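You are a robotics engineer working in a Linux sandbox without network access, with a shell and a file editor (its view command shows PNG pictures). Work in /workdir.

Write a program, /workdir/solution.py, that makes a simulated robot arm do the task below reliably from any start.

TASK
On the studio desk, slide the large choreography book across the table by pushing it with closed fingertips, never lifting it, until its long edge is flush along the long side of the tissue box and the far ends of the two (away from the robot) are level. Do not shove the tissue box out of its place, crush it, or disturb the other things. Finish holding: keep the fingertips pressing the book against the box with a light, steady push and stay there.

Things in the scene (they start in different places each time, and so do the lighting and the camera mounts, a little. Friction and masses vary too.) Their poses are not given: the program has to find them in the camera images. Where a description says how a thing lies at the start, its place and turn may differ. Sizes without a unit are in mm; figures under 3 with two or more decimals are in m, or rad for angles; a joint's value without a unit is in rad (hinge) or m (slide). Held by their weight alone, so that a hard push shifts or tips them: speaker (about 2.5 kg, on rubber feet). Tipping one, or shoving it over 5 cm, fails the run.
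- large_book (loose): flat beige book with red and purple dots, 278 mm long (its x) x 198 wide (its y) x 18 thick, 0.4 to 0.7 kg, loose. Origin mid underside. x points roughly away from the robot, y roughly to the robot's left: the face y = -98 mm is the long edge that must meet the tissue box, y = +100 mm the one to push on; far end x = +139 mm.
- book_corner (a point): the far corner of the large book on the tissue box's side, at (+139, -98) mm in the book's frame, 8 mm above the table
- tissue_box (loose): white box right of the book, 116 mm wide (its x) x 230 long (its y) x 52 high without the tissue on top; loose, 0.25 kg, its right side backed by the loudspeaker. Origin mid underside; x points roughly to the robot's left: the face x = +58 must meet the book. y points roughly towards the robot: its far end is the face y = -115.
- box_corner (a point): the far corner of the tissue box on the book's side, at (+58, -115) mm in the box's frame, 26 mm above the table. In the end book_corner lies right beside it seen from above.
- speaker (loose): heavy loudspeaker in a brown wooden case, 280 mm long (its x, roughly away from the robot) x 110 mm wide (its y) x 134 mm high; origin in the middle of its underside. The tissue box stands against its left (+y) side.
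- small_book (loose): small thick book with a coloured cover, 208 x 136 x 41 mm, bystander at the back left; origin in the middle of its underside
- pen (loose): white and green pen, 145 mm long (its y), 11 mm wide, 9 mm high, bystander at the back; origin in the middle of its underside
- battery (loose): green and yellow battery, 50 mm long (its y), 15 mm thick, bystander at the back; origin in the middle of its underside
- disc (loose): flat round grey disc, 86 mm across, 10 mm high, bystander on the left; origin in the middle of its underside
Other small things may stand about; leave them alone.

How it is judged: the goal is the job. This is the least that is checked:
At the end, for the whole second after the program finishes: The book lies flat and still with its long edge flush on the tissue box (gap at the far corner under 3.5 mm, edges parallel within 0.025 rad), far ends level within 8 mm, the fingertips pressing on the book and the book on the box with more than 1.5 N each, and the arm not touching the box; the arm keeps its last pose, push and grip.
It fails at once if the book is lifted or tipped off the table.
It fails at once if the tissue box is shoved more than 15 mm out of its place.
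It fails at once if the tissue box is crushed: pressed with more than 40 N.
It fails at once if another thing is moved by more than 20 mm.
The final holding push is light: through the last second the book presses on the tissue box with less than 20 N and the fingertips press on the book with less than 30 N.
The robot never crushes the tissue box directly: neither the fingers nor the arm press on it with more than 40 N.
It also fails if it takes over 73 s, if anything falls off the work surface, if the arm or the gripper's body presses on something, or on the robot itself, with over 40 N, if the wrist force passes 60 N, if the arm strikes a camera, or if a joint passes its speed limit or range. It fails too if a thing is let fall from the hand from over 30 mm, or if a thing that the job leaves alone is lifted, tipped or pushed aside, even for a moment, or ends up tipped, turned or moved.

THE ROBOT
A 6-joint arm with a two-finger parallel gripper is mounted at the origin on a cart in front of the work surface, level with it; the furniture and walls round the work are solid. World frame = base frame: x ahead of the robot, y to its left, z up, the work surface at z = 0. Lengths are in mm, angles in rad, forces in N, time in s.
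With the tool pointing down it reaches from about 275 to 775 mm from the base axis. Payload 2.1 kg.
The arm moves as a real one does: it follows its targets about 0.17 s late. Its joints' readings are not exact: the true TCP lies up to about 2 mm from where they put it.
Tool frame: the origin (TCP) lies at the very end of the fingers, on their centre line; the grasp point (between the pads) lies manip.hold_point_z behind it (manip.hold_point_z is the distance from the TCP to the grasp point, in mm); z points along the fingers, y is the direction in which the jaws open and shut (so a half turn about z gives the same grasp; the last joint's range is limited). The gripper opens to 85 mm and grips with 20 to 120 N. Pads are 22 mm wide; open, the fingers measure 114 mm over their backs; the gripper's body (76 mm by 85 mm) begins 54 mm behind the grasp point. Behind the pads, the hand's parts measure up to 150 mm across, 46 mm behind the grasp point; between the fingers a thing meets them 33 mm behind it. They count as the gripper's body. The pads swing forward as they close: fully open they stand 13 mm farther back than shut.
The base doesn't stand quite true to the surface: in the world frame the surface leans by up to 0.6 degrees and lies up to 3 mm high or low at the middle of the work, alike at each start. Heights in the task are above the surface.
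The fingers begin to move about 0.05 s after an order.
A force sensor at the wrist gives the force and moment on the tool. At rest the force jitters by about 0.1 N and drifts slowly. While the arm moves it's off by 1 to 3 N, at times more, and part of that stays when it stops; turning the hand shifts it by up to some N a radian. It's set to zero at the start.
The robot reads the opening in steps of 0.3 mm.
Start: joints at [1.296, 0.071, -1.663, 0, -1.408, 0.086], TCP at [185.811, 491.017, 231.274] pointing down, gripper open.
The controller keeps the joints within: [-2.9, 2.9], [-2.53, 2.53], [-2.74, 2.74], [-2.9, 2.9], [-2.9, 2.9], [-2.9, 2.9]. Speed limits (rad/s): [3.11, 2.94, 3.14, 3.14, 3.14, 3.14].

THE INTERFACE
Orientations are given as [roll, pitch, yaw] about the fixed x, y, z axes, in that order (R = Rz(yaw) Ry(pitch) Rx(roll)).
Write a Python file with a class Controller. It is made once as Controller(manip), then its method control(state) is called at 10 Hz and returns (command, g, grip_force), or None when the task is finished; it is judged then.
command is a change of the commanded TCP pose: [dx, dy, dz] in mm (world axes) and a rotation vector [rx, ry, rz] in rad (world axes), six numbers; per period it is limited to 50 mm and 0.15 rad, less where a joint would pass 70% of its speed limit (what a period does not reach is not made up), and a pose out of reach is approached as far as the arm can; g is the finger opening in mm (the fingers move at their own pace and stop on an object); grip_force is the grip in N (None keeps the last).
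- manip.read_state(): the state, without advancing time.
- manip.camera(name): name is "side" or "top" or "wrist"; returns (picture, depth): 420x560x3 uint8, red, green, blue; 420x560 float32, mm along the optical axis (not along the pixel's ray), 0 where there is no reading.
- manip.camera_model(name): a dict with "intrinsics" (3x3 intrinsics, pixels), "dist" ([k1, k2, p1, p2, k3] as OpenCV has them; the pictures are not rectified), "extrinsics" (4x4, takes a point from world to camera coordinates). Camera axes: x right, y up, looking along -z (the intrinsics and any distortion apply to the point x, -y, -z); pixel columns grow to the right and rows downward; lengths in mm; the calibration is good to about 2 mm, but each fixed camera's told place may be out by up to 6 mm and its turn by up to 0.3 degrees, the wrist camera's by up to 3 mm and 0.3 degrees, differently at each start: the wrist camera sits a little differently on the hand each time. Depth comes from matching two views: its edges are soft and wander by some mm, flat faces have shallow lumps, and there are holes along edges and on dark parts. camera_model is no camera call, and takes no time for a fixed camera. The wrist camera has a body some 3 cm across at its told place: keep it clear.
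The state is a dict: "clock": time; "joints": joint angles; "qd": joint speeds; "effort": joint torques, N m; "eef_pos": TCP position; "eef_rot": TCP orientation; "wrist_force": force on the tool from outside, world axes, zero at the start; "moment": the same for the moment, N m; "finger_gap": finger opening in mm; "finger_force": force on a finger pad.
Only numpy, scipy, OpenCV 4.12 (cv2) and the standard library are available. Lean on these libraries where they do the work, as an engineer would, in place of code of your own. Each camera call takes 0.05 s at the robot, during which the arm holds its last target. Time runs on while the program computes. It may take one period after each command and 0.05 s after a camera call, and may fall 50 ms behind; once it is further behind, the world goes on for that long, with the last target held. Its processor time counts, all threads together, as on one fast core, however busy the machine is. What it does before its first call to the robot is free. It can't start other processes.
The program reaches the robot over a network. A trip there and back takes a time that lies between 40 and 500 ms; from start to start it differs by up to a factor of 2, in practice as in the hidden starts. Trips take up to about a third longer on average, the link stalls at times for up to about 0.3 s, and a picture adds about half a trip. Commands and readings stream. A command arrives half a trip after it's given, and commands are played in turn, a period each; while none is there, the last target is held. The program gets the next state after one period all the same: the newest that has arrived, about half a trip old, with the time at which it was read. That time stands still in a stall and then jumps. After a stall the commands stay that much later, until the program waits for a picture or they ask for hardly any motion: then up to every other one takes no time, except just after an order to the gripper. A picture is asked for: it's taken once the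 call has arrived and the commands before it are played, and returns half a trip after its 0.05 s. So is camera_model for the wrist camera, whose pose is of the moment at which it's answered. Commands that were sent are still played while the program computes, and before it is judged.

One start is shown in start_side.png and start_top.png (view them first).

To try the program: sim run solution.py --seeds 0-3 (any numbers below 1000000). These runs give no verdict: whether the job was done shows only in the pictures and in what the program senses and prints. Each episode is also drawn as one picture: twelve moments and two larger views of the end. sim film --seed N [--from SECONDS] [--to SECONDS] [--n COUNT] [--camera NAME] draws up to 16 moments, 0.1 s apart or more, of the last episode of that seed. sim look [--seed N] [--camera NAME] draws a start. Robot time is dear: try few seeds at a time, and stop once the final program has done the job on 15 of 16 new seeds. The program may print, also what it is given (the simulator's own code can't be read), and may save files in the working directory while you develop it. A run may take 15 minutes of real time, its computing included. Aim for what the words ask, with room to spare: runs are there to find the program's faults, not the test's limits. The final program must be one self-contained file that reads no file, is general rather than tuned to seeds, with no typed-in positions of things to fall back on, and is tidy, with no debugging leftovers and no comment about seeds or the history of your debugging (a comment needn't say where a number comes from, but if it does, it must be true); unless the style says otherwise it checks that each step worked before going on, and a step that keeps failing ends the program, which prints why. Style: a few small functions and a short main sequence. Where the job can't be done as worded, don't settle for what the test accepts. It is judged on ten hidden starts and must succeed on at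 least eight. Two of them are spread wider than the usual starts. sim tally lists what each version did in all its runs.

```bash
cd /workdir; ls -la; sim --help; nproc; python3 -V
```

View /workdir/start_side.png

View /workdir/start_top.png

```text
total 704
drwxr-xr-x  3 agent agent   4096 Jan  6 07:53 .
drwxr-xr-x 23 root  root    4096 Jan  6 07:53 ..
drwxr-xr-x  2 agent agent   4096 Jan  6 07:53 pics
-rw-r--r--  1 agent agent 362787 Jan  1  1970 start_side.png
-rw-r--r--  1 agent agent 342742 Jan  1  1970 start_top.png
usage: sim [-h] {run,look,film,tally} ...

positional arguments:
  {run,look,film,tally}

options:
  -h, --help            show this help message and exit
4
Python 3.13.15
```

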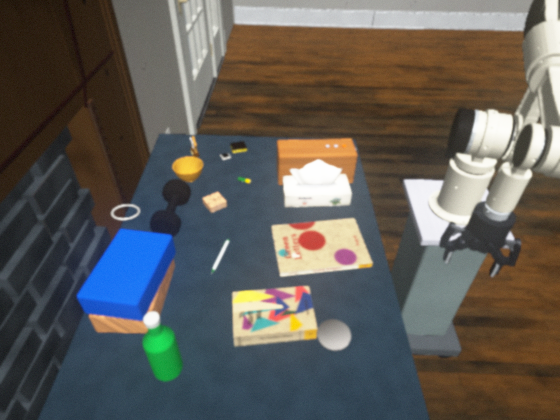

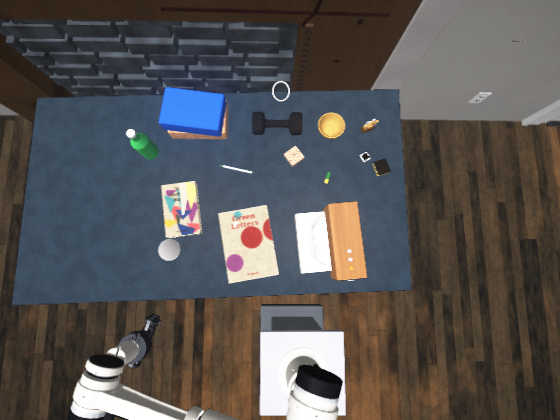

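```bash
cd /workdir; for c in run look film tally; do sim $c --help; done; ls pics; python3 -c "import cv2,scipy,numpy;print(cv2.__version__,scipy.__version__,numpy.__version__)"; python3 -c "import matplotlib"; sim tally
```

```text
usage: sim run [-h] [--seeds SEEDS] [--film] program

positional arguments:
  program

options:
  -h, --help     show this help message and exit
  --seeds SEEDS
  --film
usage: sim look [-h] [--seed SEED] [--camera CAMERA]

options:
  -h, --help       show this help message and exit
  --seed SEED
  --camera CAMERA
usage: sim film [-h] [--seed SEED] [--from START] [--to STOP] [--n N]
                [--camera CAMERA]

options:
  -h, --help       show this help message and exit
  --seed SEED
  --from START
  --to STOP
  --n N
  --camera CAMERA
usage: sim tally [-h] [program]

positional arguments:
  program

options:
  -h, --help  show this help message and exit
4.12.0 1.16.1 2.3.5
no runs yet
Traceback (most recent call last):
  File "<string>", line 1, in <module>
    import matplotlib
ModuleNotFoundError: No module named 'matplotlib'
```

```bash
cd /workdir; mkdir -p data; cat > probe.py <<'E'
import numpy as np, pickle, time
class Controller:
    def __init__(s, m):
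        s.m=m; s.n=0
    def control(s, st):
        d={'state':st}
        for c in ('side','top','wrist'):
            d[c]=s.m.camera(c)+(s.m.camera_model(c),)
            print(c,d[c][2], s.m.read_state()['clock'])
        print(st, s.m.hold_point_z)
        pickle.dump(d,open('data/p_%d.pkl'%(time.time()*1000%1e8),'wb'))
        return None
E
sim run probe.py --seeds 0-3; ls data pics
```

```text
seed 0: ran (1.72 s)
  peaks (forces smoothed over 0.04 s; joint_speed as a share of its limit): {'wrist_N': 0.03, 'joint_speed': 0.0}
  printed:
    side {'intrinsics': array([[402.82017444,   0.        , 284.78532127],
           [  0.        , 402.82017444, 210.46605879],
           [  0.        ,   0.        ,   1.        ]]), 'dist': array([0.03448778, 0.        , 0.        , 0.        , 0.        ]), 'extrinsics': array([[-9.99712819e-01, -2.16677475e-02, -1.02366418e-02,
             5.99372872e+02],
           [ 6.43052367e-03, -6.54054195e-01,  7.56420358e-01,
             2.17820439e+01],
           [-2.30852438e-02,  7.56137301e-01,  6.54005698e-01,
            -1.41575450e+03],
           [ 0.00000000e+00,  0.00000000e+00,  0.00000000e+00,
             1.00000000e+00]])} 0.1
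    top {'intrinsics': array([[341.29965903,   0.        , 277.12400821],
           [  0.        , 341.29965903, 206.52562883],
           [  0.        ,   0.        ,   1.        ]]), 'dist': array([-0.00843813,  0.        ,  0.        ,  0.        ,  0.        ]), 'extrinsics': array([[ 2.63600829e-03, -9.99993852e-01, -2.31246040e-03,
             1.21090064e+02],
           [ 9.90300655e-01,  2.28920277e-03,  1.38922180e-01,
            -6.17879131e+02],
           [-1.38916032e-01, -2.65623107e-03,  9.90300601e-01,
            -1.27556602e+03],
           [ 0.00000000e+00,  0.00000000e+00,  0.00000000e+00,
             1.00000000e+00]])} 0.2167
    wrist {'intrinsics': array([[357.74259206,   0.        , 283.42900553],
           [  0.        , 357.74259206, 211.75725055],
           [  0.        ,   0.        ,   1.        ]]), 'dist': array([-0.07937021,  0.        ,  0.        ,  0.        ,  0.        ]), 'extrinsics': array([[ 9.35204406e-01, -3.54108167e-01,  3.54147412e-04,
             1.41731240e+01],
           [ 3.38419731e-01,  8.93475753e-01, -2.95251020e-01,
            -4.63556561e+02],
           [ 1.04234375e-01,  2.76239905e-01,  9.55419651e-01,
            -5.34462921e+02],
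           [ 0.00000000e+00,  0.00000000e+00,  0.00000000e+00,
             1.00000000e+00]])} 0.4
    {'clock': 0.0, 'joints': array([ 1.29549419e+00,  7.09471104e-02, -1.66373570e+00,  7.18870822e-05,
           -1.40770721e+00,  8.64849294e-02]), 'qd': array([ 0.00030185, -0.00033924, -0.00073407, -0.0003387 , -0.00164498,
           -0.00022627]), 'effort': array([ 5.01736835e-02, -2.41776354e+01,  2.13703423e+01, -8.45918346e-01,
           -1.26714094e-02,  2.25665671e-02]), 'eef_pos': array([185.73737421, 490.82966122, 230.87154731]), 'eef_rot': array([-3.14159087e+00,  8.00510735e-04,  1.20899756e+00]), 'wrist_force': array([0., 0., 0.]), 'moment': array([-4.39764178e-05, -6.18762248e-04,  3.74295719e-04]), 'finger_force': 0.0, 'finger_gap': 85.425} 18.700000000000003
seed 1: ran (1.7 s)
  peaks (forces smoothed over 0.04 s; joint_speed as a share of its limit): {'wrist_N': 0.03, 'joint_speed': 0.0}
  printed:
    side {'intrinsics': array([[402.82017444,   0.        , 284.78532127],
           [  0.        , 402.82017444, 210.46605879],
           [  0.        ,   0.        ,   1.        ]]), 'dist': array([0.03448778, 0.        , 0.        , 0.        , 0.        ]), 'extrinsics': array([[-9.99967779e-01, -4.68912083e-03, -6.51553136e-03,
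             5.95216287e+02],
           [-1.76148683e-03, -6.63699715e-01,  7.47997050e-01,
             3.06208149e+01],
           [-7.83180485e-03,  7.47984426e-01,  6.63670070e-01,
            -1.44323209e+03],
           [ 0.00000000e+00,  0.00000000e+00,  0.00000000e+00,
             1.00000000e+00]])} 0.1
    top {'intrinsics': array([[341.29965903,   0.        , 277.12400821],
           [  0.        , 341.29965903, 206.52562883],
           [  0.        ,   0.        ,   1.        ]]), 'dist': array([-0.00843813,  0.        ,  0.        ,  0.        ,  0.        ]), 'extrinsics': array([[-1.91987443e-02, -9.99815684e-01,  7.78181130e-05,
             1.16655040e+02],
           [ 9.93236745e-01, -1.90634994e-02,  1.14531007e-01,
            -5.83164394e+02],
           [-1.14508414e-01,  2.27614333e-03,  9.93419671e-01,
            -1.28646468e+03],
           [ 0.00000000e+00,  0.00000000e+00,  0.00000000e+00,
             1.00000000e+00]])} 0.2167
    wrist {'intrinsics': array([[357.74259206,   0.        , 283.42900553],
           [  0.        , 357.74259206, 211.75725055],
           [  0.        ,   0.        ,   1.        ]]), 'dist': array([-0.07937021,  0.        ,  0.        ,  0.        ,  0.        ]), 'extrinsics': array([[ 9.35204385e-01, -3.54108223e-01,  3.54313575e-04,
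             1.41717431e+01],
           [ 3.38419830e-01,  8.93475714e-01, -2.95251025e-01,
            -4.63556429e+02],
           [ 1.04234245e-01,  2.76239960e-01,  9.55419650e-01,
            -5.34463059e+02],
           [ 0.00000000e+00,  0.00000000e+00,  0.00000000e+00,
             1.00000000e+00]])} 0.3833
    {'clock': 0.0, 'joints': array([ 1.29550123e+00,  7.09535649e-02, -1.66374552e+00,  6.48766119e-05,
           -1.40770522e+00,  8.65035583e-02]), 'qd': array([-1.95242487e-04,  1.11744063e-05, -6.28050826e-04, -6.94423480e-05,
           -2.61720700e-04,  4.00952615e-04]), 'effort': array([  0.06241546, -24.2516613 ,  21.39828232,  -0.83753482,
             0.04970996,   0.05255557]), 'eef_pos': array([185.73507208, 490.82683141, 230.86365155]), 'eef_rot': array([3.14158630e+00, 8.14146653e-04, 1.20898711e+00]), 'wrist_force': array([0., 0., 0.]), 'moment': array([0.00717181, 0.00478093, 0.00270242]), 'finger_force': 0.0, 'finger_gap': 85.425} 18.700000000000003
seed 2: ran (1.81 s)
  peaks (forces smoothed over 0.04 s; joint_speed as a share of its limit): {'wrist_N': 0.03, 'joint_speed': 0.0}
  printed:
    side {'intrinsics': array([[402.82017444,   0.        , 284.78532127],
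           [  0.        , 402.82017444, 210.46605879],
           [  0.        ,   0.        ,   1.        ]]), 'dist': array([0.03448778, 0.        , 0.        , 0.        , 0.        ]), 'extrinsics': array([[-9.99666972e-01, -1.63836243e-02, -1.99379596e-02,
             6.25435515e+02],
           [-3.85371206e-03, -6.69170771e-01,  7.43098667e-01,
             4.27916592e+01],
           [-2.55165491e-02,  7.42928029e-01,  6.68884780e-01,
            -1.42505877e+03],
           [ 0.00000000e+00,  0.00000000e+00,  0.00000000e+00,
             1.00000000e+00]])} 0.2167
    top {'intrinsics': array([[341.29965903,   0.        , 277.12400821],
           [  0.        , 341.29965903, 206.52562883],
           [  0.        ,   0.        ,   1.        ]]), 'dist': array([-0.00843813,  0.        ,  0.        ,  0.        ,  0.        ]), 'extrinsics': array([[-2.92068578e-02, -9.99511245e-01, -1.11458640e-02,
             1.28334176e+02],
           [ 9.90402558e-01, -3.04440910e-02,  1.34818137e-01,
            -5.98489968e+02],
           [-1.35091569e-01, -7.10127811e-03,  9.90807670e-01,
            -1.30347382e+03],
           [ 0.00000000e+00,  0.00000000e+00,  0.00000000e+00,
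             1.00000000e+00]])} 0.3333
    wrist {'intrinsics': array([[357.74259206,   0.        , 283.42900553],
           [  0.        , 357.74259206, 211.75725055],
           [  0.        ,   0.        ,   1.        ]]), 'dist': array([-0.07937021,  0.        ,  0.        ,  0.        ,  0.        ]), 'extrinsics': array([[ 9.35204461e-01, -3.54108022e-01,  3.54229791e-04,
             1.41731076e+01],
           [ 3.38419612e-01,  8.93475788e-01, -2.95251049e-01,
            -4.63557207e+02],
           [ 1.04234269e-01,  2.76239977e-01,  9.55419642e-01,
            -5.34462182e+02],
           [ 0.00000000e+00,  0.00000000e+00,  0.00000000e+00,
             1.00000000e+00]])} 0.4833
    {'clock': 0.0, 'joints': array([ 1.29551071e+00,  7.09538060e-02, -1.66374099e+00,  7.12303093e-05,
           -1.40771288e+00,  8.65092086e-02]), 'qd': array([-0.00028488, -0.00043763,  0.00044291,  0.00021983, -0.00061003,
           -0.00075483]), 'effort': array([ 5.03764813e-02, -2.43014224e+01,  2.13681362e+01, -8.47043730e-01,
           -7.54906219e-03, -4.06783355e-02]), 'eef_pos': array([185.72827592, 490.82846004, 230.86544609]), 'eef_rot': array([3.14159225e+00, 8.18049563e-04, 1.20898991e+00]), 'wrist_force': array([0., 0., 0.]), 'moment': array([-0.0001101 ,  0.00104191,  0.0007857 ]), 'finger_force': 0.0, 'finger_gap': 85.425} 18.700000000000003
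seed 3: ran (1.75 s)
  peaks (forces smoothed over 0.04 s; joint_speed as a share of its limit): {'wrist_N': 0.03, 'joint_speed': 0.0}
  printed:
    side {'intrinsics': array([[402.82017444,   0.        , 284.78532127],
           [  0.        , 402.82017444, 210.46605879],
           [  0.        ,   0.        ,   1.        ]]), 'dist': array([0.03448778, 0.        , 0.        , 0.        , 0.        ]), 'extrinsics': array([[-9.97906470e-01, -6.18072575e-02,  1.90404845e-02,
             6.14769500e+02],
           [ 5.56075396e-02, -6.69664821e-01,  7.40578712e-01,
             1.27719861e+01],
           [-3.30223965e-02,  7.40087083e-01,  6.71699807e-01,
            -1.41686764e+03],
           [ 0.00000000e+00,  0.00000000e+00,  0.00000000e+00,
             1.00000000e+00]])} 0.1083
    top {'intrinsics': array([[341.29965903,   0.        , 277.12400821],
           [  0.        , 341.29965903, 206.52562883],
           [  0.        ,   0.        ,   1.        ]]), 'dist': array([-0.00843813,  0.        ,  0.        ,  0.        ,  0.        ]), 'extrinsics': array([[-1.24261332e-02, -9.99886359e-01, -8.53587102e-03,
             1.17474355e+02],
           [ 9.92467082e-01, -1.33735418e-02,  1.21779471e-01,
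            -5.97693657e+02],
           [-1.21879787e-01, -6.95832306e-03,  9.92520478e-01,
            -1.30450001e+03],
           [ 0.00000000e+00,  0.00000000e+00,  0.00000000e+00,
             1.00000000e+00]])} 0.2417
    wrist {'intrinsics': array([[357.74259206,   0.        , 283.42900553],
           [  0.        , 357.74259206, 211.75725055],
           [  0.        ,   0.        ,   1.        ]]), 'dist': array([-0.07937021,  0.        ,  0.        ,  0.        ,  0.        ]), 'extrinsics': array([[ 9.35204377e-01, -3.54108242e-01,  3.54200371e-04,
             1.41732270e+01],
           [ 3.38419806e-01,  8.93475690e-01, -2.95251124e-01,
            -4.63556246e+02],
           [ 1.04234387e-01,  2.76240012e-01,  9.55419619e-01,
            -5.34463218e+02],
           [ 0.00000000e+00,  0.00000000e+00,  0.00000000e+00,
             1.00000000e+00]])} 0.425
    {'clock': 0.0, 'joints': array([ 1.29550388e+00,  7.09525388e-02, -1.66374803e+00,  7.04299295e-05,
           -1.40769574e+00,  8.64998473e-02]), 'qd': array([-4.03265880e-04,  2.43618501e-04,  6.44587315e-05,  3.62925702e-04,
           -1.18760352e-03, -5.86022355e-04]), 'effort': array([ 3.12820597e-03, -2.43850259e+01,  2.13554184e+01, -7.83710368e-01,
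            1.90899359e-02, -8.10970373e-03]), 'eef_pos': array([185.73262749, 490.82978804, 230.86264171]), 'eef_rot': array([3.14159245e+00, 8.06649476e-04, 1.20899257e+00]), 'wrist_force': array([0., 0., 0.]), 'moment': array([-0.00564596,  0.00088431,  0.00430406]), 'finger_force': 0.0, 'finger_gap': 85.425} 18.700000000000003
4 run
data:
p_22058604.pkl
p_22058626.pkl
p_22058727.pkl
p_22058795.pkl

pics:
```

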